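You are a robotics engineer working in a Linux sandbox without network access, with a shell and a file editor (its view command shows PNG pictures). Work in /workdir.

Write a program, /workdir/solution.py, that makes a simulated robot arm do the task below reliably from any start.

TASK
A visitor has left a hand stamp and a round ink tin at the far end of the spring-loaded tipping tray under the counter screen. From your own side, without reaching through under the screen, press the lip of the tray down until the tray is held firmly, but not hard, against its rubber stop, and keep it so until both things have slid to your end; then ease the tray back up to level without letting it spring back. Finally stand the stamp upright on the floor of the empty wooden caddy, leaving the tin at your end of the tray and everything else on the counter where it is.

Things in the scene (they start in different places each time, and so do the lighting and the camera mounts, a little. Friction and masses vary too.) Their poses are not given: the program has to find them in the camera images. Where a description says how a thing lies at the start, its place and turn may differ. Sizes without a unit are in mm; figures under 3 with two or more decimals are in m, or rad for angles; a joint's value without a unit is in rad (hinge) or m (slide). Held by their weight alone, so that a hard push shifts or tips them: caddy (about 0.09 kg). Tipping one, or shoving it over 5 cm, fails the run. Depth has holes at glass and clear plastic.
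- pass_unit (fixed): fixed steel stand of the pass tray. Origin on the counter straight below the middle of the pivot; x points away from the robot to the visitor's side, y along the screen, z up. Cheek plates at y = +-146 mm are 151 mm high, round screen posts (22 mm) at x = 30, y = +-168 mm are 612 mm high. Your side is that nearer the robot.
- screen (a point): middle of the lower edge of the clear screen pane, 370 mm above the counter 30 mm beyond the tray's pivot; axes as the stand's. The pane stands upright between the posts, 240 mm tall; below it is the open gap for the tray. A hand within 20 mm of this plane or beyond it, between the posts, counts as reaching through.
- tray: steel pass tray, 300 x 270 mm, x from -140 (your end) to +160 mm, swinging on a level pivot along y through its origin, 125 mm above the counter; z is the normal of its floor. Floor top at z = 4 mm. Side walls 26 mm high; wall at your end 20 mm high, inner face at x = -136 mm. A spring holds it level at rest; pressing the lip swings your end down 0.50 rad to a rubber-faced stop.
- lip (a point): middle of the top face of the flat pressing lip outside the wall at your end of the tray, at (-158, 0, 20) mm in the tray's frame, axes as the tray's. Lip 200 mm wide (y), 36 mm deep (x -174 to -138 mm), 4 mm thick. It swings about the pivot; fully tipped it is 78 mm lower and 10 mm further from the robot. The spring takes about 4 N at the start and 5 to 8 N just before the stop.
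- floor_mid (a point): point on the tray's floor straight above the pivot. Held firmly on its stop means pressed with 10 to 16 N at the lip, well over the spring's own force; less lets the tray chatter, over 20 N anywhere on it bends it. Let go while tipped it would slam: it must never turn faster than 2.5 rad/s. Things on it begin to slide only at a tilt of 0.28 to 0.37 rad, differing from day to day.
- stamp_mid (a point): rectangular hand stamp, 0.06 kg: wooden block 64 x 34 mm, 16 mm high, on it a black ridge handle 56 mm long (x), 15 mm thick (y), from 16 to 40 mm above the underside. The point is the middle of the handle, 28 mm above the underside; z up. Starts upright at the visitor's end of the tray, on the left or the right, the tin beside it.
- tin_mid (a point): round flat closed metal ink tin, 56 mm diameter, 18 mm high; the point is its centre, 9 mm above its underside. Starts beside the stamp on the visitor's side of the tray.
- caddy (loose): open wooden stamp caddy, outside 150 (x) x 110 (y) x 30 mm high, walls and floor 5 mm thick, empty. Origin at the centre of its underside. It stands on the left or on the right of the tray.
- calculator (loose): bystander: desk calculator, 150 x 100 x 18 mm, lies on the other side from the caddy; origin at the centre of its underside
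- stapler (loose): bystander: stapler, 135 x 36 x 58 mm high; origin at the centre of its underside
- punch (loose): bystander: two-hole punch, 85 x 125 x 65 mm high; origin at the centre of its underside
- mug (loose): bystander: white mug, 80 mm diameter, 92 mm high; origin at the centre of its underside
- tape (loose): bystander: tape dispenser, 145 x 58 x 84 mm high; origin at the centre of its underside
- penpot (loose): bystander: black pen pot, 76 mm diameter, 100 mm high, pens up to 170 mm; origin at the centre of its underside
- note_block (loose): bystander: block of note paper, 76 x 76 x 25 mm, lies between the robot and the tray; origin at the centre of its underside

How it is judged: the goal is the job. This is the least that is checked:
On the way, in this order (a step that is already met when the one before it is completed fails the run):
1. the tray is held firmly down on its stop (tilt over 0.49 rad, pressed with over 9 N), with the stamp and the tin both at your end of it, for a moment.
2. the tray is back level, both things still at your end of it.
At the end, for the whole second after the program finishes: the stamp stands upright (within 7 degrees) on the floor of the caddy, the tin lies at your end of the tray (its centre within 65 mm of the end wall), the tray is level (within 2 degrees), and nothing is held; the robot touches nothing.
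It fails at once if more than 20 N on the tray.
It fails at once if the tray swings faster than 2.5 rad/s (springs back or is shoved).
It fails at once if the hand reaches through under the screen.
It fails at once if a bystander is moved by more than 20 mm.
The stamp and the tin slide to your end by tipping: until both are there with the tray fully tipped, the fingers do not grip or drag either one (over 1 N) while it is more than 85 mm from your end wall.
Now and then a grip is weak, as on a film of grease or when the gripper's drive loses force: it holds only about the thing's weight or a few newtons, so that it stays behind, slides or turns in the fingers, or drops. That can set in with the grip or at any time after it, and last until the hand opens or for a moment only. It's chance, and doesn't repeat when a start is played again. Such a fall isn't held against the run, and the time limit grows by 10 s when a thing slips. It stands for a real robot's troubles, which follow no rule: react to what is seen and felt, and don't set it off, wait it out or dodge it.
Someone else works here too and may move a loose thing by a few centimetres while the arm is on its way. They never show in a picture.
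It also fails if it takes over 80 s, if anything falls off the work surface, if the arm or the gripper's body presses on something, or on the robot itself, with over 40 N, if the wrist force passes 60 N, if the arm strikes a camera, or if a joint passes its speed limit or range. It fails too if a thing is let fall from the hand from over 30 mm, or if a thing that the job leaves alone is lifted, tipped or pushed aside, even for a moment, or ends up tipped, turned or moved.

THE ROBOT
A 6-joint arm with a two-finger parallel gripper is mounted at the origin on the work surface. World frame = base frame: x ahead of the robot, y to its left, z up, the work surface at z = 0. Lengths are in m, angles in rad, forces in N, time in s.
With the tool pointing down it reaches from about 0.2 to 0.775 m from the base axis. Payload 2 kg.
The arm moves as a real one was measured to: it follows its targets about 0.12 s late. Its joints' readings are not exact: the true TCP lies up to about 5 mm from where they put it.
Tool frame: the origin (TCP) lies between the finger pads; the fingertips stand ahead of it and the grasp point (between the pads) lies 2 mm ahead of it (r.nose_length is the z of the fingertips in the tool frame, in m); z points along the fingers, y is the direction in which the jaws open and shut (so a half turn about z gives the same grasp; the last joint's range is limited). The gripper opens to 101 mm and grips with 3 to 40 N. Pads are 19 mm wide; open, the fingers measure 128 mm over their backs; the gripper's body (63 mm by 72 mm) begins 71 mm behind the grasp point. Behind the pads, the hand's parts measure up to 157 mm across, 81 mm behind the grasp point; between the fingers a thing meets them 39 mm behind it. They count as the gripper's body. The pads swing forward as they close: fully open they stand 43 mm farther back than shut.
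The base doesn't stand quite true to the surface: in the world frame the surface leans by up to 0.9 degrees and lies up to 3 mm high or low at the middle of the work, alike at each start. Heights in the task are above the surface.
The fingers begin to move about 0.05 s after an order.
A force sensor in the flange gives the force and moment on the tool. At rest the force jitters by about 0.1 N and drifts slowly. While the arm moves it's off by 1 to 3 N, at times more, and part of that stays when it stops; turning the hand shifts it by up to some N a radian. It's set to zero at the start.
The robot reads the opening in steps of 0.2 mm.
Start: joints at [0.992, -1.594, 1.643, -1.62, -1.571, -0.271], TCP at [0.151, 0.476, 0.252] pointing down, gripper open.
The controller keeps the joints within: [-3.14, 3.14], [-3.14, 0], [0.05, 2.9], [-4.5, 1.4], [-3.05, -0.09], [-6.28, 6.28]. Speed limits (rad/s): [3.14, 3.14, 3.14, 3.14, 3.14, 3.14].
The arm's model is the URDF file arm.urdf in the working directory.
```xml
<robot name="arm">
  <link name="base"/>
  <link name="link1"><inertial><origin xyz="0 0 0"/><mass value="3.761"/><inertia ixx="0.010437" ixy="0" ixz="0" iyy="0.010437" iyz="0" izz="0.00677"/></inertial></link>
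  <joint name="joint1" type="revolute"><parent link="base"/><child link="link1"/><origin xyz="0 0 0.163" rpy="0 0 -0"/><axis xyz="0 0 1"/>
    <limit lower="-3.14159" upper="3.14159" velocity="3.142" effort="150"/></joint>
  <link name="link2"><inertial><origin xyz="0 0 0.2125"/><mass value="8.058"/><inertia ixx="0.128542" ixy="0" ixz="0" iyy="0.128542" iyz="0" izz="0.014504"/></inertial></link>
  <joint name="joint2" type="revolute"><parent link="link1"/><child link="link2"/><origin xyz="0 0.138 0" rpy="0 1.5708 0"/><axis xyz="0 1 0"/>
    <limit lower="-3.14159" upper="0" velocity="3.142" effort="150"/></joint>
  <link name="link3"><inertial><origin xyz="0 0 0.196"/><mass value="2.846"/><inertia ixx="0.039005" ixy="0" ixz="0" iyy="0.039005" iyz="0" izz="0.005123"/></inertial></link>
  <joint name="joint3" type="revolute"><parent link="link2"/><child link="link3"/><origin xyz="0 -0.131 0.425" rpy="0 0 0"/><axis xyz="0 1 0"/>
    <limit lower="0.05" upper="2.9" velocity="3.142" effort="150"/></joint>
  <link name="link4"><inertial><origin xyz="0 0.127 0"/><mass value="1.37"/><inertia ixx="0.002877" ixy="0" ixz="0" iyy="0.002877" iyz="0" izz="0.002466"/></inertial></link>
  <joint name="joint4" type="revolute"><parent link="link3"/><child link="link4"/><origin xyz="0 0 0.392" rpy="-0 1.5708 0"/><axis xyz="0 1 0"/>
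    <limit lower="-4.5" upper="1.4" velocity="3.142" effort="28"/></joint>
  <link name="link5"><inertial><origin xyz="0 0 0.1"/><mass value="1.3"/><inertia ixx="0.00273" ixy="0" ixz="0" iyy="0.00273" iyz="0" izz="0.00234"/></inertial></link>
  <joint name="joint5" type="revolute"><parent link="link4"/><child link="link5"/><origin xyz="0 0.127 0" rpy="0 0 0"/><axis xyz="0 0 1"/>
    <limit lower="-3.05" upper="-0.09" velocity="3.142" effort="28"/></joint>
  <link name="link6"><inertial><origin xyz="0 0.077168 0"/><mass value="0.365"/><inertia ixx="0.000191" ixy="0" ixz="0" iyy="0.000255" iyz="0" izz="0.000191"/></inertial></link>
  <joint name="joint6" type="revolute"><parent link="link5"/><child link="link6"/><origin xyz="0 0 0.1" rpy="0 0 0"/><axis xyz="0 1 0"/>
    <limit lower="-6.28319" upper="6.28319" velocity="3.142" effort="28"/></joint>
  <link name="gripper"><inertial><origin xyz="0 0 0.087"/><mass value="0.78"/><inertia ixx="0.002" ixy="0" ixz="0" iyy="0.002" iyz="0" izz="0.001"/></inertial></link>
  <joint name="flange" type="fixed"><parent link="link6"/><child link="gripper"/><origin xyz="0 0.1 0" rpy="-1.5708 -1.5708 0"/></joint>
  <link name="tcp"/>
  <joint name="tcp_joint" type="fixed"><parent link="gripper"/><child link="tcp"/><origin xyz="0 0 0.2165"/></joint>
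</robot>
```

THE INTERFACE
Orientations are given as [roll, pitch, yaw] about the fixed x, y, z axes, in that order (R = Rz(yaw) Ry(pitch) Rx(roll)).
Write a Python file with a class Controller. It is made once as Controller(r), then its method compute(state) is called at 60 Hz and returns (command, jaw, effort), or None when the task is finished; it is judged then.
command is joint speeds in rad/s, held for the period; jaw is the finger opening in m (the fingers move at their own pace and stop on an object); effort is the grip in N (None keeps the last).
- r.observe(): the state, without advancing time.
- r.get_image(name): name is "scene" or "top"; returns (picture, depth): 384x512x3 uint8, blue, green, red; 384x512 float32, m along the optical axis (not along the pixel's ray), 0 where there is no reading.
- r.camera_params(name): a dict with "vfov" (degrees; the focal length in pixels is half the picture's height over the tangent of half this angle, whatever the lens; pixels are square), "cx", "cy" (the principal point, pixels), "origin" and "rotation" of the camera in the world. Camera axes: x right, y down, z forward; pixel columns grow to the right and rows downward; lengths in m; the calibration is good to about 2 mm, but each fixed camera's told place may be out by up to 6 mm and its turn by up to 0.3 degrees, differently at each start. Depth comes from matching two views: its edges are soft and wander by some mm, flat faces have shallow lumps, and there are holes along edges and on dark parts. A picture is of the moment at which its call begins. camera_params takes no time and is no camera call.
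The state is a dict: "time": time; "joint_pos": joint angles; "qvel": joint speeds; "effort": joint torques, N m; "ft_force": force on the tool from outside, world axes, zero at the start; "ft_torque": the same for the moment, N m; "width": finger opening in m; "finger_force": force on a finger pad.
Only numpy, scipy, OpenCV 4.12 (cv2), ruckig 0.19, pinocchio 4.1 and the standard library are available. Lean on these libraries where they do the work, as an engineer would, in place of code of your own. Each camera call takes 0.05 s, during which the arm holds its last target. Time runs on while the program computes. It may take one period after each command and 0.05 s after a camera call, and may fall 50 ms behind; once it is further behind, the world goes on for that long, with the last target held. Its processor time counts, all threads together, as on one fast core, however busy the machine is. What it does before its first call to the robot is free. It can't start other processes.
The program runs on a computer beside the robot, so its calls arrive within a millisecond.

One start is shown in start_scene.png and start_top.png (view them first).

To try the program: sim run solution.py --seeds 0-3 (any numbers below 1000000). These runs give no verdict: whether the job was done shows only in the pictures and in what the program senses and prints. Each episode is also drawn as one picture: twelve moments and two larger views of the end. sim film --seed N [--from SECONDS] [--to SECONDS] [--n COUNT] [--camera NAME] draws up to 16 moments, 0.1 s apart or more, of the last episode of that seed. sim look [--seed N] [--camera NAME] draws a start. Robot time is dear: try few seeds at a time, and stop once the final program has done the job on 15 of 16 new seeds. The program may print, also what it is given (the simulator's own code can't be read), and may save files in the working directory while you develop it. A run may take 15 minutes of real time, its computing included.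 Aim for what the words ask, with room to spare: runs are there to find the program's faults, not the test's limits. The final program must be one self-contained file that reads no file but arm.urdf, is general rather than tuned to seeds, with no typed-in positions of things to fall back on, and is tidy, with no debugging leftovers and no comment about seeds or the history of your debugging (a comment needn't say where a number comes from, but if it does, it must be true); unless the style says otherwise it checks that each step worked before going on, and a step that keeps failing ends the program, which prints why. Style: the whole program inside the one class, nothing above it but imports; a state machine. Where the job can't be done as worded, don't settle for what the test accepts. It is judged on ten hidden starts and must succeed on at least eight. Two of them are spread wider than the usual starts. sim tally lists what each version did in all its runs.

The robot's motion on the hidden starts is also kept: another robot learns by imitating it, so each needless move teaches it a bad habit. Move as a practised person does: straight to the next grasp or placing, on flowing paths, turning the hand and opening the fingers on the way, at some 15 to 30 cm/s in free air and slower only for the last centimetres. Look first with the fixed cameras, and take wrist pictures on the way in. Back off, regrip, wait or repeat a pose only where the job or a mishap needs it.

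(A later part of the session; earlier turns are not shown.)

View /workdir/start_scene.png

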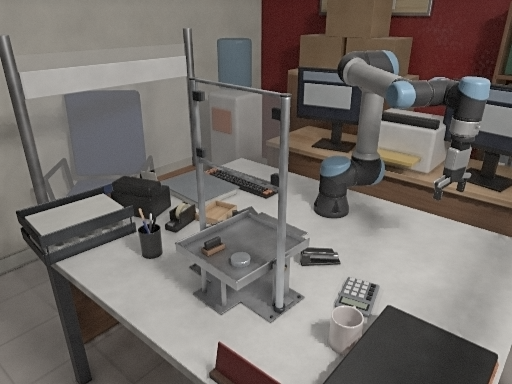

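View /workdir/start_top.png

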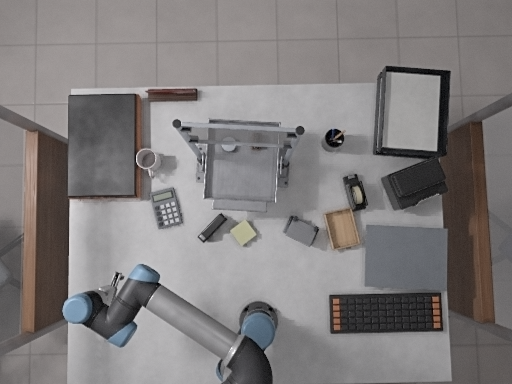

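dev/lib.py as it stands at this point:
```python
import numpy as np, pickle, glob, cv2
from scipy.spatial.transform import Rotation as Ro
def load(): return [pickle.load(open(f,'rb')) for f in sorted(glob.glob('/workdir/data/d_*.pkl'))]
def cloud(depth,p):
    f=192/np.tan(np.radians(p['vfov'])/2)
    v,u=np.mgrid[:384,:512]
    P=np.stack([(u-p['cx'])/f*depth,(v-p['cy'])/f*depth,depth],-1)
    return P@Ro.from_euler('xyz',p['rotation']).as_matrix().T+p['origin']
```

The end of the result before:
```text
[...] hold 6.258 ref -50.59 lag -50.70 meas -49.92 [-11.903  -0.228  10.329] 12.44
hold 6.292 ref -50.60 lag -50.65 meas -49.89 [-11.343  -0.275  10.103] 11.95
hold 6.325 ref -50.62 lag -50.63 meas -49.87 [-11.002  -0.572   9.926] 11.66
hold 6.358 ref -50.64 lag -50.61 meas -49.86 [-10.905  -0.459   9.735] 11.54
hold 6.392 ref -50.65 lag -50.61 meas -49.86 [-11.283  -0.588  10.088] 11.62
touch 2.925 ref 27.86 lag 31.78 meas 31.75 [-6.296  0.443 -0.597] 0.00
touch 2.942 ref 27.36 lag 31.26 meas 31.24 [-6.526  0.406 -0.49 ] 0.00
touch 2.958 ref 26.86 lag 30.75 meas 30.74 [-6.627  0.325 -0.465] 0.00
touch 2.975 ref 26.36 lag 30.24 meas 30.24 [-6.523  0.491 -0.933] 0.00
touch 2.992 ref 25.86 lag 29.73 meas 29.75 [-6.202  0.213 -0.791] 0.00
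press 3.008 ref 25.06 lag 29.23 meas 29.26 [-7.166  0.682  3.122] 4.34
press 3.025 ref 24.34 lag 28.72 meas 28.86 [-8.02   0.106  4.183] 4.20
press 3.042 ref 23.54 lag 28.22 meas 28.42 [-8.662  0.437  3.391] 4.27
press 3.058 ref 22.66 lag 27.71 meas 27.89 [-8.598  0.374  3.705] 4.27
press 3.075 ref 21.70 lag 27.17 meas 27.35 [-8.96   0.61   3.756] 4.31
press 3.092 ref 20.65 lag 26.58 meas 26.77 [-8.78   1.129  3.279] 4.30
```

```bash
cd /workdir/dev; cat > t3.py <<'E'
from lib import *
D=load()
def ev(im):
    b,g,r=np.moveaxis(im.astype(np.float32),-1,0); s=r+g+b+10
    w=np.minimum((r-b)/s/.10,(r-g)/s/.045)
    return np.clip(w/2,0,1),np.clip((110-im.max(2).astype(float))/80,0,1)
T=[]
def add(im):
    w,k=ev(im);T.append(cv2.resize(np.hstack([im]+[np.dstack([(a*255).astype(np.uint8)]*3) for a in(w,k)]),None,fx=2,fy=2,interpolation=cv2.INTER_NEAREST))
for f in sorted(glob.glob('../data/e_*.pkl')):
    e=pickle.load(open(f,'rb'))
    for k in(1,2):add(e['pics'][k][2]['top'][0][120:260,180:340])
    add(e['pics'][2][2]['scene'][0][170:310,190:350])
    print(e['pics'][2][2]['top'][0][194,268:286].tolist() if '-' in f else '')
for i in(9,6,15,13):add(D[i]['scene'][0][0][170:310,150:310])
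cv2.imwrite('../pics/a.png',np.vstack([np.hstack(T[i:i+2]) for i in range(0,10,2)]))
E
python t3.py; python -c "import scipy;print(scipy.__version__)"
```

View /workdir/pics/a.png

```text
[[153, 148, 148], [149, 146, 148], [143, 141, 146], [131, 132, 140], [144, 148, 160], [97, 102, 116], [61, 65, 77], [94, 97, 105], [90, 91, 96], [77, 77, 81], [57, 58, 62], [48, 50, 56], [46, 48, 56], [54, 56, 63], [81, 82, 88], [98, 96, 100], [107, 104, 106], [114, 111, 111]]

1.16.1
```

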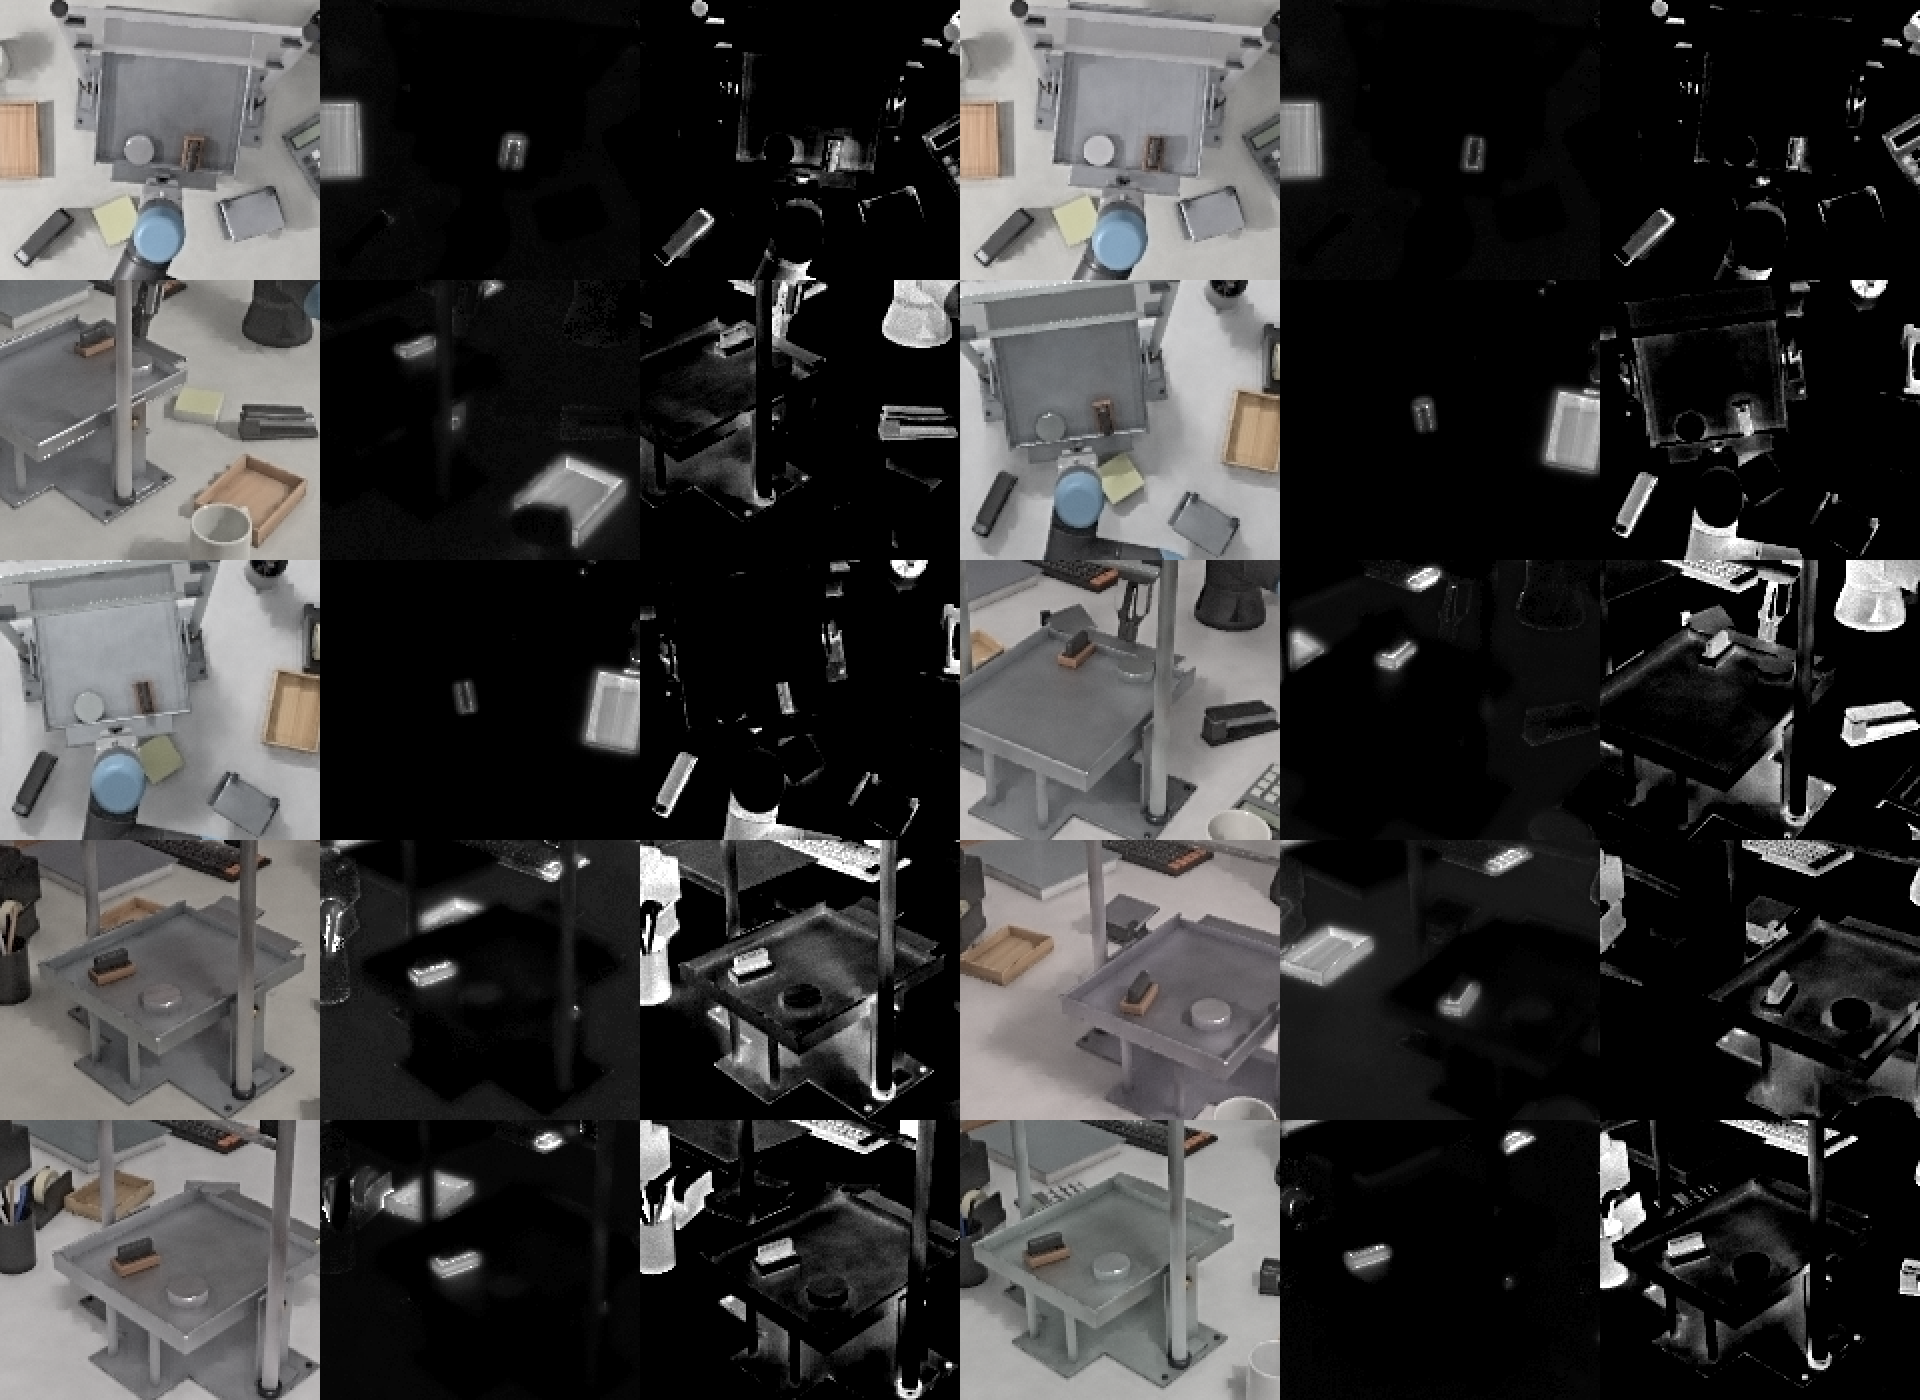

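```bash
cd /workdir; cat > solution.py <<'E'
from types import SimpleNamespace

import cv2
import numpy as np
import pinocchio as pin
from ruckig import InputParameter, Ruckig, Trajectory
from scipy.optimize import least_squares
from scipy.spatial.transform import Rotation


class Controller:
    """Tips the pass tray until stamp and tin slide over, then stands the stamp in the caddy.

    A state machine: each method in the "states" section runs once per period and returns the
    next state, or None to stay. Everything is planned in the counter's frame (z is the height
    above the counter), for the point midway between the shut fingertips.
    """

    DT = 1 / 60
    UP = np.array([0.0, 0.0, 1.0])
    MAX_TRIES = 4

    # Things, as boxes [x0, x1, y0, y1, z0, z1] in their own frames.
    TRAY = np.array([[-140, 160, -135, 135, 0, 4], [-174, -138, -100, 100, 16, 20],
                     [-140, -136, -135, 135, 0, 20], [156, 160, -135, 135, 0, 26],
                     [-140, 160, -135, -131, 0, 26], [-140, 160, 131, 135, 0, 26]]) / 1000
    STAMP = np.array([[-32, 32, -17, 17, -20, -4], [-28, 28, -7.5, 7.5, -4, 20]]) / 1000
    CADDY = np.array([[-75, 75, -55, 55, 0, 30]]) / 1000
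    STAMP_MID = 0.020          # the stamp's frame above its underside
    CADDY_FLOOR = 0.005
    PIVOT_HEIGHT = 0.125
    TRAY_FLOOR = 0.004
    END_WALL = -0.136
    AT_END = 0.060             # a thing this near the end wall has arrived
    LIP = np.array([-0.158, 0.0, 0.020])
    POST = (0.030, 0.168, 0.011)   # x, |y|, radius
    STOP_TILT = 0.5

    # Hand.
    LEAN = 0.3                 # leaning back keeps the work in view of the top camera
    TIP_HALF_WIDTH = 0.008
    TIP_ABOVE_UNDERSIDE = 0.023
    OPENING = 0.048
    GRIP = 15.0
    PRESS = 13.0
    STOP_STIFFNESS = 1600.0    # N per rad of ordered tilt, arm and rubber together
    DELAY_PERIODS = 3          # the arm's lag: a delay, then a first-order response
    LAG = 0.062

    def __init__(self, r):
        self.robot = r
        self.model = pin.buildModelFromUrdf("arm.urdf")
        self.data = self.model.createData()
        self.tcp = self.model.getFrameId("tcp")
        self.nose = pin.SE3(np.eye(3), r.nose_length * self.UP)
        self.rng = np.random.default_rng(0)
        self.cameras = {}
        self.counter = pin.SE3.Identity()
        self.tray = self.caddy = self.stamp = None
        self.touch_offset = 0.0    # the arm's height error, as felt at the lip
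        self.tries = {}

        self.sensed = r.observe()
        self.q = np.array(self.sensed["joint_pos"])
        self.target = self.tip_pose(self.q)
        self.orders = [self.target.translation.copy()] * (self.DELAY_PERIODS + 1)
        self.lagged = self.orders[0]
        self.jaw = self.sensed["width"]
        self.state, self.ticks = self.survey, 0

    def compute(self, state):
        self.sensed = state
        self.force = self.counter.rotation.T @ state["ft_force"]
        while (following := self.state()) is not None:
            self.state, self.ticks = following, 0
            if following == self.finished:
                return None
        self.ticks += 1
        return self.joint_speeds(), self.jaw, self.GRIP

    # ------------------------------------------------------------------ states

    def survey(self):
        """Level both cameras on the counter, then find the tray and the caddy."""
        pictures = {name: self.robot.get_image(name) for name in ("top", "scene")}
        self.calibrate(pictures)
        self.at_start = [self.view(name, picture) for name, picture in pictures.items()]
        if not self.find_tray(self.at_start):
            return self.retry("the tray cannot be found", self.survey)
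        if not self.find_caddy(self.at_start[0]):
            return self.retry("the caddy cannot be found", self.survey)
        self.target = self.tip_pose(self.q)
        return self.approach

    def approach(self):
        """Go to just above the lip, shutting the fingers on the way."""
        if self.ticks == 0:
            self.jaw = 0.0
            above = self.lip_point(0.0) + 0.012 * self.UP
            self.plan(self.arch(above, above[2] + 0.06), self.hand(self.tray_yaw, self.LEAN),
                      speed=0.30, end_speed=0.03)
        return self.touch if self.follow() else None

    def touch(self):
        """Creep down until the lip is felt; this also fixes the arm's height error."""
        if self.ticks == 0:
            self.bias = self.force.copy()
        if self.sensed["finger_force"] > 0.7:
            self.touch_offset += self.lagged[2] - self.lip_point(0.0)[2]
            self.tilt = (self.lip_point(0.0)[2] - self.target.translation[2]) / -self.LIP[0]
            self.tilt_rate = 0.03 / -self.LIP[0]
            return self.tip
        if self.lagged[2] < self.lip_point(0.0)[2] - 0.015:
            return self.retry("the lip is not where it was seen", self.approach)
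        if self.sensed["finger_force"] == 0:
            self.bias += 0.2 * (self.force - self.bias)
        self.shift(-0.03 * self.DT * self.UP)

    def tip(self):
        """Swing the lip down along its arc and land on the stop under force control."""
        if self.ticks == 0:
            self.firm_ticks = 0
        force = self.press_force()
        if self.tilt > self.STOP_TILT + 0.08 or (self.ticks > 20 and force < 1.0):
            self.complaint = "the tray's stop cannot be felt"
            return self.ease
        self.firm_ticks = self.firm_ticks + 1 if abs(force - self.PRESS) < 1.5 else 0
        if self.firm_ticks >= 8:
            return self.hold
        rate = min(5 * (self.STOP_TILT - 0.025 - self.tilt) + 0.03, 0.55, self.tilt_rate + 0.04)
        if rate > 0.03 and force < self.PRESS - 3:
            self.tilt_rate = rate
            self.set_tilt(self.tilt + rate * self.DT)
        else:
            self.regulate_press()

    def hold(self):
        """Keep the tray on its stop until both things are seen at this end, and a moment more."""
        if self.ticks == 0:
            self.arrived_at = None
        if self.arrived_at is None:
            if self.ticks % 15 == 0 and self.things_arrived(self.view("top"), self.STOP_TILT):
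                self.arrived_at = self.ticks
            elif self.ticks * self.DT > 4.0:
                self.complaint = "the stamp and the tin do not both slide to this end"
                return self.ease
        elif (self.ticks - self.arrived_at) * self.DT > 0.6:
            self.complaint = None
            return self.ease
        self.regulate_press()

    def ease(self):
        """Let the lip up along its arc until the tray is level and the fingers are clear of it."""
        if self.ticks == 0:
            self.tilt_rate = 0.0
        if self.tilt < -0.025:
            if self.complaint:
                return self.retry(self.complaint, self.approach)
            return self.check_level
        self.tilt_rate = min(self.tilt_rate + 0.04, 0.6, 0.2 + 5 * max(self.tilt, 0.0))
        self.set_tilt(self.tilt - self.tilt_rate * self.DT)

    def check_level(self):
        """See that the tray is level with both things at this end, and where the stamp stands."""
        if self.sensed["finger_force"] > 0.3 and self.ticks < 30:
            self.set_tilt(self.tilt - self.tilt_rate * self.DT)
            return None
        top = self.view("top")
        if not self.things_arrived(top, 0.0):
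            return self.retry("the tray is not level with both things at this end", self.approach)
        self.stamp = self.fit_stamp([top], self.stamp_seen, self.PIVOT_HEIGHT + self.TRAY_FLOOR)
        return self.reach if self.stamp else self.search

    def reach(self):
        """Bring the open fingers over and down around the handle."""
        if self.ticks == 0:
            self.jaw = self.OPENING
            grasp = self.stamp.position + self.UP * (
                self.TIP_ABOVE_UNDERSIDE - self.STAMP_MID + self.touch_offset)
            self.heading = self.facing(self.stamp.yaw, np.arctan2(grasp[1], grasp[0]))
            self.plan(self.arch(grasp, grasp[2] + 0.04), self.hand(self.heading, self.LEAN),
                      speed=0.2)
        if self.ticks > 10 and self.sensed["finger_force"] > 1.0:
            return self.retry("the fingers meet something on the way to the stamp", self.back_off)
        return self.grip if self.follow() else None

    def grip(self):
        """Shut the fingers and check by their opening that they hold the handle."""
        if self.ticks == 0:
            self.jaw = 0.0
            self.look_for_caddy(["top"])
        if self.sensed["finger_force"] > 0.7 * self.GRIP or self.ticks * self.DT > 0.8:
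            if self.holding():
                return self.carry
            return self.retry("the stamp's handle cannot be gripped", self.back_off)

    def carry(self):
        """Lift the stamp and take it to just above the caddy, turning it into line."""
        if self.ticks == 0:
            hover = self.place_point() + 0.048 * self.UP
            self.heading = self.facing(self.caddy.yaw, np.arctan2(hover[1], hover[0]))
            height = max(self.target.translation[2] + 0.055, hover[2] + 0.08)
            self.plan(self.arch(hover, height), self.hand(self.heading, self.LEAN),
                      speed=0.28, end_speed=0.05)
        if not self.holding():
            return self.retry("the stamp slips from the fingers", self.brake)
        return self.lower if self.follow() else None

    def lower(self):
        """Check that the caddy is still there and go down to just above its floor."""
        if self.ticks == 0:
            self.look_for_caddy(["top", "scene"])
            here, goal = self.target.translation, self.place_point() + 0.007 * self.UP
            moved = np.linalg.norm((goal - here)[:2]) > 0.012
            path = [np.array([goal[0], goal[1], here[2]]), goal] if moved else [goal]
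            self.heading = self.facing(self.caddy.yaw, self.heading)
            self.plan(path, self.hand(self.heading, self.LEAN), speed=0.10, end_speed=0.014)
            self.bias = self.force.copy()
        return self.feel_support() or (self.set_down if self.follow() else None)

    def set_down(self):
        """Creep down until the stamp is felt to stand on the caddy's floor."""
        if self.lagged[2] < self.place_point()[2] - 0.015:
            return self.release
        return self.feel_support() or self.shift(-0.014 * self.DT * self.UP)

    def release(self):
        """Take the load off the stamp and open the fingers."""
        if self.ticks == 0:
            self.target.translation = self.lagged + 0.0003 * self.UP
            self.jaw = self.OPENING
        if self.sensed["width"] > 0.028 or self.ticks * self.DT > 1.0:
            return self.withdraw

    def withdraw(self):
        """Rise clear of the caddy and see that the stamp stands in it."""
        if self.ticks == 0:
            self.last_seen = self.target.translation.copy()
            self.plan([self.last_seen - 0.10 * self.target.rotation[:, 2]], speed=0.22)
        return self.search if self.follow() else None

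    def brake(self):
        """Come to rest along the path after losing the stamp."""
        if self.ticks == 0:
            self.last_seen = self.lagged.copy()
            self.velocity = (self.orders[-1] - self.orders[-2]) / self.DT
        if self.ticks * self.DT > 0.2:
            return self.back_off
        self.velocity *= 0.8
        self.shift(self.velocity * self.DT)

    def back_off(self):
        """Open the fingers and rise just enough for the cameras to see the stamp."""
        if self.ticks == 0:
            self.jaw = self.OPENING
            self.last_seen = self.lagged.copy()
            self.target.translation = self.lagged
            self.plan([self.lagged + 0.045 * self.UP], speed=0.15)
        return self.search if self.follow() else None

    def search(self):
        """Find the stamp wherever it is, and decide what remains to be done."""
        views = [self.view("top"), self.view("scene")]
        self.fit_caddy(views)
        self.stamp = self.find_stamp(views)
        if self.stamp is None:
            return self.retry("the stamp cannot be seen", self.stand_aside)
        if self.stands_in_caddy(self.stamp):
            print("Done: the stamp stands in the caddy and the tin lies at this end of the tray.")
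            return self.finished
        return self.retry("the stamp does not get into the caddy", self.reach)

    def stand_aside(self):
        """Move up and towards the base, out of the cameras' view of the counter."""
        if self.ticks == 0:
            here = self.target.translation
            goal = np.array([0.8 * here[0], here[1], max(here[2] + 0.03, 0.25)])
            self.plan([here + 0.03 * self.UP, goal], speed=0.25)
        return self.search if self.follow() else None

    def finished(self):
        """The final state; compute() ends the program on entering it."""

    # ------------------------------------------------------------------ checks and force

    def retry(self, trouble, state):
        """Go on with the given state, unless this trouble keeps coming back."""
        self.tries[trouble] = self.tries.get(trouble, 0) + 1
        if self.tries[trouble] > self.MAX_TRIES:
            print(f"Giving up: {trouble}.")
            return self.finished
        print(f"{self.sensed['time']:.1f} s: {trouble}; trying again.")
        return state

    def holding(self):
        return 0.010 < self.sensed["width"] < 0.021

    def feel_support(self):
        """The next state once the carried stamp is lost or rests on something, else None."""
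        if not self.holding():
            return self.retry("the stamp slips from the fingers", self.back_off)
        if self.force[2] - self.bias[2] > 3.0:
            return self.release
        self.bias += 0.05 * (self.force - self.bias)
        return None

    def press_force(self):
        """Force on the lip: the mean of what the wrist and the two pads read."""
        wrist = np.linalg.norm(self.force - self.bias)
        return (wrist + 2 * self.sensed["finger_force"]) / 2

    def regulate_press(self):
        """Steer to the tilt that gives the wanted force, allowing for orders still under way."""
        along = (self.lip_point(self.tilt + 0.001) - self.lip_point(self.tilt)) / 0.001
        under_way = (self.target.translation - self.lagged) @ along / (along @ along)
        error = (self.PRESS - self.press_force()) / self.STOP_STIFFNESS - under_way
        self.set_tilt(self.tilt + min(0.7 * error, 0.05 * self.DT))

    def stands_in_caddy(self, stamp):
        offset = self.in_frame(stamp.position, self.caddy)
        return stamp.upright and np.all(np.abs(offset[:2]) < [0.055, 0.036])

    # ------------------------------------------------------------------ motion

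    def tip_pose(self, q):
        pin.framesForwardKinematics(self.model, self.data, q)
        return self.counter.actInv(self.data.oMf[self.tcp] * self.nose)

    def joint_speeds(self):
        """Speeds that take the joint targets to the wanted pose within this period."""
        q = self.q.copy()
        for _ in range(3):
            twist = pin.log6((self.tip_pose(q) * self.nose.inverse()).actInv(
                self.target * self.nose.inverse())).vector
            q += np.linalg.solve(pin.computeFrameJacobian(self.model, self.data, q, self.tcp), twist)
        speeds = (q - self.q) / self.DT
        speeds /= max(1.0, np.abs(speeds).max() / 2.5)
        self.q += speeds * self.DT
        self.orders = self.orders[1:] + [self.target.translation.copy()]
        self.lagged = self.lagged + (self.orders[0] - self.lagged) * (1 - np.exp(-self.DT / self.LAG))
        return speeds

    def shift(self, step):
        self.target.translation = self.target.translation + step

    def set_tilt(self, tilt):
        self.tilt = tilt
        self.target.translation = self.lip_point(tilt)

    def tray_pose(self, tilt):
        return pin.SE3(pin.rpy.rpyToMatrix(0.0, -tilt, self.tray_yaw), self.tray.position)

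    def lip_point(self, tilt):
        """Where the fingertips are when their lower edge rests on the lip at this tilt."""
        edge = self.TIP_HALF_WIDTH * abs(np.sin(tilt - self.LEAN))
        return self.tray_pose(tilt).act(self.LIP + edge * self.UP) + self.touch_offset * self.UP

    def place_point(self):
        """Where the fingertips are when the held stamp stands in the middle of the caddy."""
        height = self.CADDY_FLOOR + self.TIP_ABOVE_UNDERSIDE + self.touch_offset
        return self.caddy.position + height * self.UP

    @staticmethod
    def facing(yaw, wanted):
        """The yaw or its opposite, whichever is nearer the wanted direction."""
        return wanted + (yaw - wanted + np.pi / 2) % np.pi - np.pi / 2

    def hand(self, heading, lean):
        """Hand pointing down and leaning back from the heading, with the nearer of the two jaw turns."""
        rotation = pin.rpy.rpyToMatrix(np.pi, -lean, heading)
        if rotation[:, 1] @ self.target.rotation[:, 1] < 0:
            rotation = rotation @ np.diag([-1.0, -1.0, 1.0])
        return rotation

    def arch(self, goal, height):
        """Waypoints up to a safe height, across, and down to the goal."""
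        here = self.target.translation
        over = np.array([goal[0], goal[1], height])
        if here[2] >= height - 0.005 or np.linalg.norm((goal - here)[:2]) < 0.005:
            return [over, goal] if here[2] >= height - 0.005 else [goal]
        return [np.array([here[0], here[1], height]), over, goal]

    def plan(self, waypoints, rotation=None, speed=0.25, end_speed=0.0):
        """Round the corners of a path and time it with limited jerk, from the present speed."""
        points = np.array([self.target.translation, *waypoints])
        u = np.linspace(0, 1, 25)[:, None]
        path = [points[:1]]
        for i in range(1, len(points) - 1):
            ends = []
            for j in (i - 1, i + 1):
                leg = points[j] - points[i]
                share = 0.7 if j in (0, len(points) - 1) else 0.5
                ends.append(points[i] + leg * min(share, 0.10 / max(np.linalg.norm(leg), 1e-6)))
            path.append((1 - u) ** 2 * ends[0] + 2 * u * (1 - u) * points[i] + u ** 2 * ends[1])
        self.path = np.vstack(path + [points[-1:]])
        self.arc = np.r_[0, np.cumsum(np.linalg.norm(np.diff(self.path, axis=0), axis=1))]

        self.start_rotation = self.target.rotation.copy()
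        self.turn = np.zeros(3) if rotation is None else pin.log3(self.start_rotation.T @ rotation)
        first_leg = (points[1] - points[0]) / max(np.linalg.norm(points[1] - points[0]), 1e-6)
        present_speed = (self.orders[-1] - self.orders[-2]) @ first_leg / self.DT
        speed = min(speed, max(0.9 * self.arc[-1] / max(np.linalg.norm(self.turn), 1e-6), 0.02))
        limits = InputParameter(1)
        limits.current_position, limits.target_position = [0.0], [self.arc[-1]]
        limits.current_velocity = [float(np.clip(present_speed, 0.0, speed))]
        limits.target_velocity = [min(end_speed, speed)]
        limits.max_velocity, limits.max_acceleration, limits.max_jerk = [speed], [0.8], [6.0]
        self.timing, self.clock = Trajectory(1), 0.0
        Ruckig(1).calculate(limits, self.timing)

    def follow(self):
        """Advance one period along the planned path; True once it has been run through."""
        if self.clock >= self.timing.duration:
            return True
        self.clock += self.DT
        distance = self.timing.at_time(self.clock)[0][0]
        share = np.clip(distance / max(0.85 * self.arc[-1], 1e-6), 0.0, 1.0)
        self.target = pin.SE3(
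            self.start_rotation @ pin.exp3(self.turn * share ** 2 * (3 - 2 * share)),
            np.array([np.interp(distance, self.arc, axis) for axis in self.path.T]))
        return False

    # ------------------------------------------------------------------ cameras

    def calibrate(self, pictures):
        """Take the counter as the mean of the planes both cameras see, and level each on it."""
        planes = {}
        for name, (colour, depth) in pictures.items():
            told = self.robot.camera_params(name)
            focal = depth.shape[0] / 2 / np.tan(np.radians(told["vfov"]) / 2)
            v, u = np.indices(depth.shape, dtype=np.float32)
            rays = np.dstack([(u - told["cx"]) / focal, (v - told["cy"]) / focal, np.ones_like(u)])
            camera = SimpleNamespace(focal=focal, centre=np.array([told["cx"], told["cy"]]), rays=rays,
                                     rotation=Rotation.from_euler("xyz", told["rotation"]).as_matrix(),
                                     origin=np.array(told["origin"]))
            points = (rays * depth[..., None])[::3, ::3] @ camera.rotation.T + camera.origin
            on_counter = self.in_workspace(points) & (np.abs(points[..., 2]) < 0.03)
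            design = np.dstack([points[..., :2], np.ones(points.shape[:2])])
            for tolerance in (0.012, 0.008, 0.008, 0.008):
                plane = np.linalg.lstsq(design[on_counter], points[on_counter, 2], rcond=None)[0]
                on_counter &= np.abs(design @ plane - points[..., 2]) < tolerance
            camera.white = np.median(colour[::3, ::3][on_counter], axis=0).astype(np.float32)
            self.cameras[name], planes[name] = camera, plane

        def lean(plane):
            return Rotation.align_vectors([[-plane[0], -plane[1], 1.0]], [self.UP])[0].as_matrix()

        mean = np.mean(list(planes.values()), axis=0)
        self.counter = pin.SE3(lean(mean), mean[2] * self.UP)
        for name, camera in self.cameras.items():
            height = camera.origin[2] - planes[name] @ [*camera.origin[:2], 1.0]
            camera.origin = np.r_[self.counter.actInv(camera.origin)[:2], height]
            camera.rotation = lean(planes[name]).T @ camera.rotation
            camera.rays = (camera.rays @ camera.rotation.T).astype(np.float32)

    def view(self, name, picture=None):
        """A picture as maps of depth, height, brightness and wood colour (about 1 on the caddy)."""
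        colour, depth = picture or self.robot.get_image(name)
        camera = self.cameras[name]
        depth = np.where(depth > 0, depth, np.float32(np.nan))
        blue, green, red = (channel / white for channel, white in zip(cv2.split(colour), camera.white))
        total = blue + green + red + 0.05
        return SimpleNamespace(camera=camera, depth=depth, brightness=total / 3,
                               height=depth * camera.rays[..., 2] + np.float32(camera.origin[2]),
                               wood=np.minimum((red - blue) / 0.14, (red - green) / 0.065) / total)

    @staticmethod
    def points(view, where=...):
        return view.camera.rays[where] * view.depth[where][..., None] + view.camera.origin

    @staticmethod
    def window(view, centre, radius, step=1):
        """Row and column indices of the pixels that see a ball around a point."""
        camera = view.camera
        local = camera.rotation.T @ (centre - camera.origin)
        u, v = camera.centre + camera.focal * local[:2] / local[2]
        size = camera.focal * radius / local[2]
        rows, columns = np.mgrid[int(v - size):int(v + size) + 1:step, int(u - size):int(u + size) + 1:step]
        keep = ((np.hypot(rows - v, columns - u) < size) & (rows >= 0) & (columns >= 0)
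                & (rows < view.depth.shape[0]) & (columns < view.depth.shape[1]))
        return rows[keep], columns[keep]

    @staticmethod
    def in_workspace(points):
        return (np.abs(points[..., 0] - 0.52) < 0.38) & (np.abs(points[..., 1]) < 0.62)

    @staticmethod
    def in_frame(points, thing):
        return (points - thing.position) @ pin.rpy.rpyToMatrix(0.0, 0.0, thing.yaw)

    @staticmethod
    def cast(view, pixels, poses, boxes):
        """Depth at which each pixel's ray meets each box, for each pose [x, y, z, roll, pitch, yaw]."""
        rotations = Rotation.from_euler("xyz", poses[:, 3:]).as_matrix().astype(np.float32)
        origins = np.einsum("ni,nij->nj", view.camera.origin - poses[:, :3], rotations)
        inverse = 1 / (rotations.transpose(0, 2, 1) @ view.camera.rays[pixels].T + np.float32(1e-9))
        depths = []
        for box in boxes:
            low, high = ((box[k::2] - origins).astype(np.float32)[..., None] * inverse for k in (0, 1))
            near, far = np.minimum(low, high).max(axis=1), np.maximum(low, high).min(axis=1)
            depths.append(np.where(near < far, near, np.inf))
        return depths

    def maximise(self, score, pose, spread, rounds, count=48):
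        """Cross-entropy search for the pose with the best score."""
        spread = np.array(spread, float)
        for _ in range(rounds):
            poses = pose + spread * self.rng.standard_normal((count, 6))
            best = poses[np.argsort(score(poses))[-count // 6:]]
            spread = 0.6 * best.std(axis=0) + 0.4 * spread
            pose = best.mean(axis=0)
        return pose, score(pose[None])[0]

    # ------------------------------------------------------------------ finding things

    def find_tray(self, views):
        """Fit the tray in each view; use the mean, and shift each camera to agree with it."""
        clouds = [self.points(view, view.height > self.PIVOT_HEIGHT - 0.01) for view in views]
        level = np.vstack(clouds)
        level = level[self.in_workspace(level) & (level[:, 2] < self.PIVOT_HEIGHT + 0.03)]
        cell = 0.005
        cells = np.round(level[:, :2] / cell).astype(int) + [0, 130]
        plan = np.zeros((260, 200), np.uint8)
        plan[cells[:, 1], cells[:, 0]] = 1
        plan = cv2.morphologyEx(plan, cv2.MORPH_CLOSE, np.ones((3, 3)))
        plan = cv2.morphologyEx(plan, cv2.MORPH_OPEN, cv2.getStructuringElement(cv2.MORPH_ELLIPSE, (9, 9)))
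        outlines = cv2.findContours(plan, cv2.RETR_EXTERNAL, cv2.CHAIN_APPROX_SIMPLE)[0]
        if not outlines:
            return False
        (x, y), _, angle = cv2.minAreaRect(max(outlines, key=cv2.contourArea))
        guess = np.array([x * cell + 0.007, (y - 130) * cell, np.radians((angle + 45) % 90 - 45)])

        def pose(p):
            return SimpleNamespace(position=np.array([p[0], p[1], self.PIVOT_HEIGHT]), yaw=p[2])

        def to_post(local):
            return np.hypot(local[:, 0] - self.POST[0], np.abs(local[:, 1]) - self.POST[1]) - self.POST[2]

        def distances(p, cloud):
            local = self.in_frame(cloud, pose(p))
            low, high = self.TRAY[:, 0::2], self.TRAY[:, 1::2]
            beyond = np.maximum(low - local[:, None], local[:, None] - high)
            to_box = np.linalg.norm(np.maximum(beyond, 0), axis=2) + np.minimum(beyond.max(axis=2), 0)
            return np.minimum(to_box.min(axis=1), to_post(local))

        fits = []
        for cloud in clouds:
            for step in (7, 2):
                local = self.in_frame(cloud, pose(guess))
                tray = np.all(np.abs(local - [0, 0, 0.0175]) < [0.2, 0.145, 0.0175], axis=1)
                posts = (to_post(local) < 0.025) & (np.abs(local[:, 2] - 0.135) < 0.095)
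                near = cloud[tray | posts][::step]
                if len(near) < 100:
                    return False
                fit = least_squares(distances, guess, args=(near,), loss="cauchy", f_scale=0.004,
                                    x_scale=[1, 1, 5], xtol=2e-4)
                guess = fit.x
            if np.mean(np.abs(fit.fun) < 0.008) < 0.75:
                return False
            fits.append(guess)
        if np.any(np.abs(fits[0] - fits[1]) > [0.03, 0.03, 0.06]):
            return False
        mean = np.mean(fits, axis=0)
        for view, fit in zip(views, fits):
            view.camera.origin[:2] += (mean - fit)[:2]
        self.tray, self.tray_yaw = pose(mean), mean[2]
        return True

    def find_caddy(self, top):
        """The caddy is the largest patch of wood colour low on the counter."""
        points = self.points(top)
        wood = (top.wood > 0.5) & (np.abs(top.height - 0.015) < 0.03) & self.in_workspace(points)
        mask = cv2.morphologyEx(wood.astype(np.uint8), cv2.MORPH_CLOSE, np.ones((3, 3)))
        count, labels, stats, _ = cv2.connectedComponentsWithStats(
            cv2.morphologyEx(mask, cv2.MORPH_OPEN, np.ones((7, 7))))
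        if count < 2:
            return False
        patch = points[wood & (labels == 1 + np.argmax(stats[1:, cv2.CC_STAT_AREA]))]
        (x, y), (a, b), angle = cv2.minAreaRect(patch[:, :2].astype(np.float32))
        self.caddy = SimpleNamespace(position=np.array([x, y, 0.0]), yaw=np.radians(angle + 90 * (b > a)))
        return self.fit_caddy([top])

    def look_for_caddy(self, names):
        """Update the caddy's pose, going on to the next camera only if too little of it is seen."""
        views = []
        for name in names:
            views.append(self.view(name))
            if self.fit_caddy(views):
                return

    def fit_caddy(self, views):
        """Fit the caddy's outline to the wood colour near its last pose, ignoring what is hidden."""
        evidence = []
        for view in views:
            pixels = self.window(view, self.caddy.position, 0.15, step=2)
            wood = np.clip(4 * view.wood[pixels] - 2, -1, 1)
            evidence.append((view, pixels, np.where(view.height[pixels] < 0.045, wood, 0)))

        def score(poses):
            return sum(np.isfinite(self.cast(view, pixels, poses, self.CADDY)[0]) @ wood
                       for view, pixels, wood in evidence)

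        start = np.r_[self.caddy.position, 0, 0, self.caddy.yaw]
        pose, best = self.maximise(score, start, [0.02, 0.02, 0, 0, 0, 0.12], rounds=7)
        if best < 60:
            return False
        if best > 1.03 * score(start[None])[0]:
            self.caddy = SimpleNamespace(position=pose[:3], yaw=pose[5])
        return True

    def things_arrived(self, top, tilt):
        """Whether the tray has this tilt, and the stamp and the tin both lie at its near end."""
        tray = self.tray_pose(tilt)
        pixels = self.window(top, tray.act(np.array([-0.07, 0.0, 0.0])), 0.16)
        local = (self.points(top, pixels) - tray.translation) @ tray.rotation - self.TRAY_FLOOR * self.UP
        inside = np.all(np.abs(local - [-0.06, 0, 0.015]) < [0.075, 0.125, 0.035], axis=1)
        local, wood = local[inside], top.wood[pixels][inside]
        if len(local) < 500 or abs(np.median(local[:, 2])) > 0.006:
            return False

        def densest(mask, radius):
            candidates = local[mask, :2]
            if len(candidates) < 30:
                return None
            near = np.linalg.norm(candidates[:, None] - candidates, axis=2) < radius
            centre = candidates[near[np.argmax(near.sum(axis=1))]].mean(axis=0)
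            return centre if near.sum(axis=1).max() >= 30 else None

        raised = local[:, 2] > 0.010
        coloured = wood > np.median(wood) + 0.15
        stamp = densest(raised & coloured, 0.036)
        if stamp is None:
            return False
        tin = densest(raised & ~coloured & (np.linalg.norm(local[:, :2] - stamp, axis=1) > 0.036), 0.028)
        self.stamp_seen = tray.act(np.r_[stamp, self.TRAY_FLOOR + self.STAMP_MID])
        return tin is not None and max(stamp[0], tin[0]) < self.END_WALL + self.AT_END

    def fit_stamp(self, views, guess, support):
        """Fit the stamp's two boxes to height and colour near a guess, on a support of given height."""
        evidence = []
        for view in views:
            pixels = self.window(view, guess, 0.055)
            wood, brightness = view.wood[pixels], view.brightness[pixels]
            evidence.append((view, pixels, view.height[pixels],
                             np.clip((wood - np.median(wood) - 0.17) / 0.2, -1, 1),
                             np.clip(3 - 4 * brightness / np.median(brightness), -0.5, 0.5)))

        def score(poses):
            total = 0
            for view, pixels, seen, wood, dark in evidence:
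                block, handle = self.cast(view, pixels, poses, self.STAMP)
                depth = np.minimum(block, handle)
                height = view.camera.origin[2] + depth * view.camera.rays[pixels][:, 2]
                shape = np.nan_to_num(np.abs(seen - support) - np.abs(seen - height), neginf=0) / 0.012
                gain = shape + np.where(block < handle, wood, dark)
                total += np.where(np.isfinite(depth) & ~(seen > height + 0.02), gain, 0).sum(axis=1)
            return total

        starts = np.array([[guess[0], guess[1], support + self.STAMP_MID, 0, 0, yaw]
                           for yaw in np.linspace(0, np.pi, 12, endpoint=False)])
        pose, best = self.maximise(score, starts[np.argmax(score(starts))],
                                   [0.006, 0.006, 0, 0, 0, 0.2], rounds=6)
        if best < 40:
            return None
        return SimpleNamespace(position=pose[:3], yaw=pose[5], upright=True, score=best)

    def find_stamp(self, views):
        """Look for something new, low and partly of wood colour near where the stamp was let go."""
        found = []
        for view, before in zip(views, self.at_start):
            rise = view.height - before.height
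            points = self.points(view)
            new = ((rise > 0.008) & (rise < 0.055) & (view.height < 0.19)
                   & (np.linalg.norm(points[..., :2] - self.last_seen[:2], axis=2) < 0.25))
            likeness = (cv2.blur(np.where(new, rise, 0), (11, 11))
                        * cv2.blur(np.where(new, np.clip(view.wood, 0, 0.5), 0), (11, 11)))
            row, column = np.unravel_index(np.argmax(likeness), likeness.shape)
            patch = np.s_[max(row - 6, 0):row + 7, max(column - 6, 0):column + 7]
            if new[patch].sum() < 15:
                continue
            guess = points[patch][new[patch]].mean(axis=0)
            found.append(self.fit_stamp(views, guess, self.support_height(guess)))
        return max(filter(None, found), key=lambda stamp: stamp.score, default=None)

    def support_height(self, point):
        """Height of what lies under a point: the caddy's floor, the tray's, or whatever was there."""
        if np.all(np.abs(self.in_frame(point, self.caddy)[:2]) < self.CADDY[0, 1:4:2]):
            return self.CADDY_FLOOR
        top = self.at_start[0]
        return float(np.nanmedian(top.height[self.window(top, point, 0.025)]))
E
cat > dev/hook.py <<'E'


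_Base = Controller
class _R:
    def __init__(s, r, own): s.r=r; s.own=own; s.nose_length=r.nose_length
    def observe(s): return s.r.observe()
    def camera_params(s,n): return s.r.camera_params(n)
    def get_image(s,n):
        p=s.r.get_image(n); s.own.pics.append((s.own.sensed['time'],s.own.state.__name__,n,p)); return p
class Controller(_Base):
    def __init__(s, r):
        s.pics=[]; s.log=[]; s.r0=r; s.prev=None; s.fits=[]
        super().__init__(_R(r,s))
    def fit_caddy(s,v):
        ok=super().fit_caddy(v); print('   caddy',ok,np.round(s.caddy.position[:2]*1e3),round(s.caddy.yaw,2)); return ok
    def fit_stamp(s,v,*a,**k):
        o=super().fit_stamp(v,*a,**k)
        s.fits.append((len(s.pics),len(v),o))
        print('   stamp',o and {k:(np.round(x,3).tolist()) for k,x in vars(o).items()}, o and np.round(s.in_frame(o.position,s.tray)*1e3)); return o
    def compute(s, st):
        import pickle
        try: out=super().compute(st)
        except Exception:
            import traceback; print(traceback.format_exc()); out=None
        n=s.state.__name__
        if n!=s.prev:
            x=''
            if n=='tip': x='dz %.1f'%(s.touch_offset*1e3)
            if n=='ease':
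                H=[l for l in s.log if l[1] in('tip','hold')]; K=[2*l[6] for l in H if l[1]=='hold'] or [0]
                x='tilt %.3f peak %.1f hold %.1f..%.1f wrist %.1f'%(s.tilt,max(2*l[6] for l in H),min(K),max(K),np.linalg.norm(s.force-s.bias))
            if n=='carry': x='w %.1f ff %.1f'%(st['width']*1e3,st['finger_force'])
            if n=='release': x='dz %.1f'%((s.lagged[2]-s.place_point()[2])*1e3)
            print('%.2f %s %s'%(st['time'],n,x)); s.prev=n
        s.log.append((st['time'],n,s.target.translation.copy(),s.tip_pose(st['joint_pos']).translation.copy(),s.force.copy(),st['width'],st['finger_force'],np.array(st['joint_pos'])))
        out=s.tamper(out,st)
        if out is None:
            s.pics.append((st['time'],'end','top',s.r0.get_image('top'))); s.pics.append((st['time'],'end','scene',s.r0.get_image('scene')))
            key='%d_%d'%(s.tray.position[0]*1e3,s.tray.position[1]*1e3); print('key',key)
            pickle.dump(dict(log=s.log,pics=s.pics,fits=s.fits,params={n:s.r0.camera_params(n) for n in('top','scene')}),open('/workdir/data/r_%s.pkl'%key,'wb'))
        return out
    def tamper(s,out,st): return out
E
cat > dev/off.py <<'E'
from lib import *
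import sys,time,os
os.chdir('/workdir');sys.path.insert(0,'/workdir')
from solution import Controller
class Fake:
    nose_length=.017
    def __init__(s,params,pics): s.p=params;s.pics=pics
    def observe(s): return dict(joint_pos=np.array([0.992,-1.594,1.643,-1.62,-1.571,-0.271]),width=.1,time=0)
    def camera_params(s,n): return s.p[n]
    def get_image(s,n): return s.pics[n]
if __name__=='__main__':
  for d in load():
    c=Controller(Fake({n:d[n+'_p'] for n in('top','scene')},{n:d[n][0] for n in('top','scene')}))
    t=time.process_time();s=c.survey();t=time.process_time()-t
    t1=time.process_time();v=c.view('top');t2=time.process_time();c.fit_caddy([v]);t3=time.process_time()
    print(s.__name__,'%.2f %.3f %.3f'%(t,t2-t1,t3-t2),c.tray.position.round(4),round(c.tray.yaw,3),c.caddy.position.round(3),round(c.caddy.yaw,2),c.in_frame(c.caddy.position,c.tray).round(2),c.things_arrived(v,0))
E
cd dev; OMP_NUM_THREADS=1 OPENBLAS_NUM_THREADS=1 python off.py
```

```text
approach 0.13 0.001 0.003 [0.6061 0.0258 0.125 ] -0.089 [ 0.447 -0.291  0.   ] 3.14 [-0.13 -0.33 -0.12] False
approach 0.12 0.001 0.004 [0.6345 0.0638 0.125 ] 0.061 [0.339 0.425 0.   ] 2.94 [-0.27  0.38 -0.12] False
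approach 0.10 0.001 0.004 [ 0.5913 -0.0451  0.125 ] -0.105 [0.523 0.27  0.   ] 0.01 [-0.1   0.31 -0.12] False
approach 0.13 0.001 0.003 [0.6165 0.0819 0.125 ] 0.11 [ 0.503 -0.29   0.   ] 2.92 [-0.15 -0.36 -0.12] False
approach 0.13 0.001 0.004 [0.6238 0.0851 0.125 ] -0.072 [0.405 0.273 0.   ] 0.06 [-0.23  0.17 -0.12] False
approach 0.10 0.001 0.004 [0.6134 0.1214 0.125 ] 0.024 [ 0.48  -0.313  0.   ] 0.01 [-0.14 -0.43 -0.12] False
approach 0.12 0.001 0.003 [0.5747 0.1574 0.125 ] 0.077 [ 0.566 -0.314  0.   ] 0.12 [-0.05 -0.47 -0.12] False
approach 0.11 0.001 0.003 [ 0.5977 -0.1025  0.125 ] 0.049 [0.38  0.411 0.   ] 0.04 [-0.19  0.52 -0.12] False
approach 0.14 0.001 0.004 [ 0.623  -0.0337  0.125 ] 0.064 [0.348 0.358 0.   ] 2.99 [-0.25  0.41 -0.12] False
approach 0.12 0.001 0.003 [0.6099 0.028  0.125 ] -0.079 [ 0.393 -0.299  0.   ] 0.09 [-0.19 -0.34 -0.12] False
approach 0.11 0.001 0.003 [ 0.6099 -0.0943  0.125 ] -0.11 [0.37  0.246 0.   ] 0.11 [-0.28  0.31 -0.12] False
approach 0.11 0.001 0.003 [ 0.6286 -0.0349  0.125 ] 0.069 [ 0.507 -0.347  0.   ] 0.2 [-0.14 -0.3  -0.12] False
approach 0.16 0.001 0.004 [0.5805 0.0588 0.125 ] -0.054 [0.365 0.311 0.   ] 2.86 [-0.23  0.24 -0.12] False
approach 0.11 0.001 0.003 [ 0.6163 -0.011   0.125 ] -0.056 [0.499 0.31  0.   ] 3.14 [-0.14  0.31 -0.12] False
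approach 0.12 0.001 0.003 [0.6213 0.0353 0.125 ] -0.05 [0.384 0.301 0.   ] 2.87 [-0.25  0.25 -0.12] False
approach 0.12 0.001 0.004 [0.6087 0.0838 0.125 ] -0.07 [ 0.409 -0.316  0.   ] 0.17 [-0.17 -0.41 -0.12] False
```

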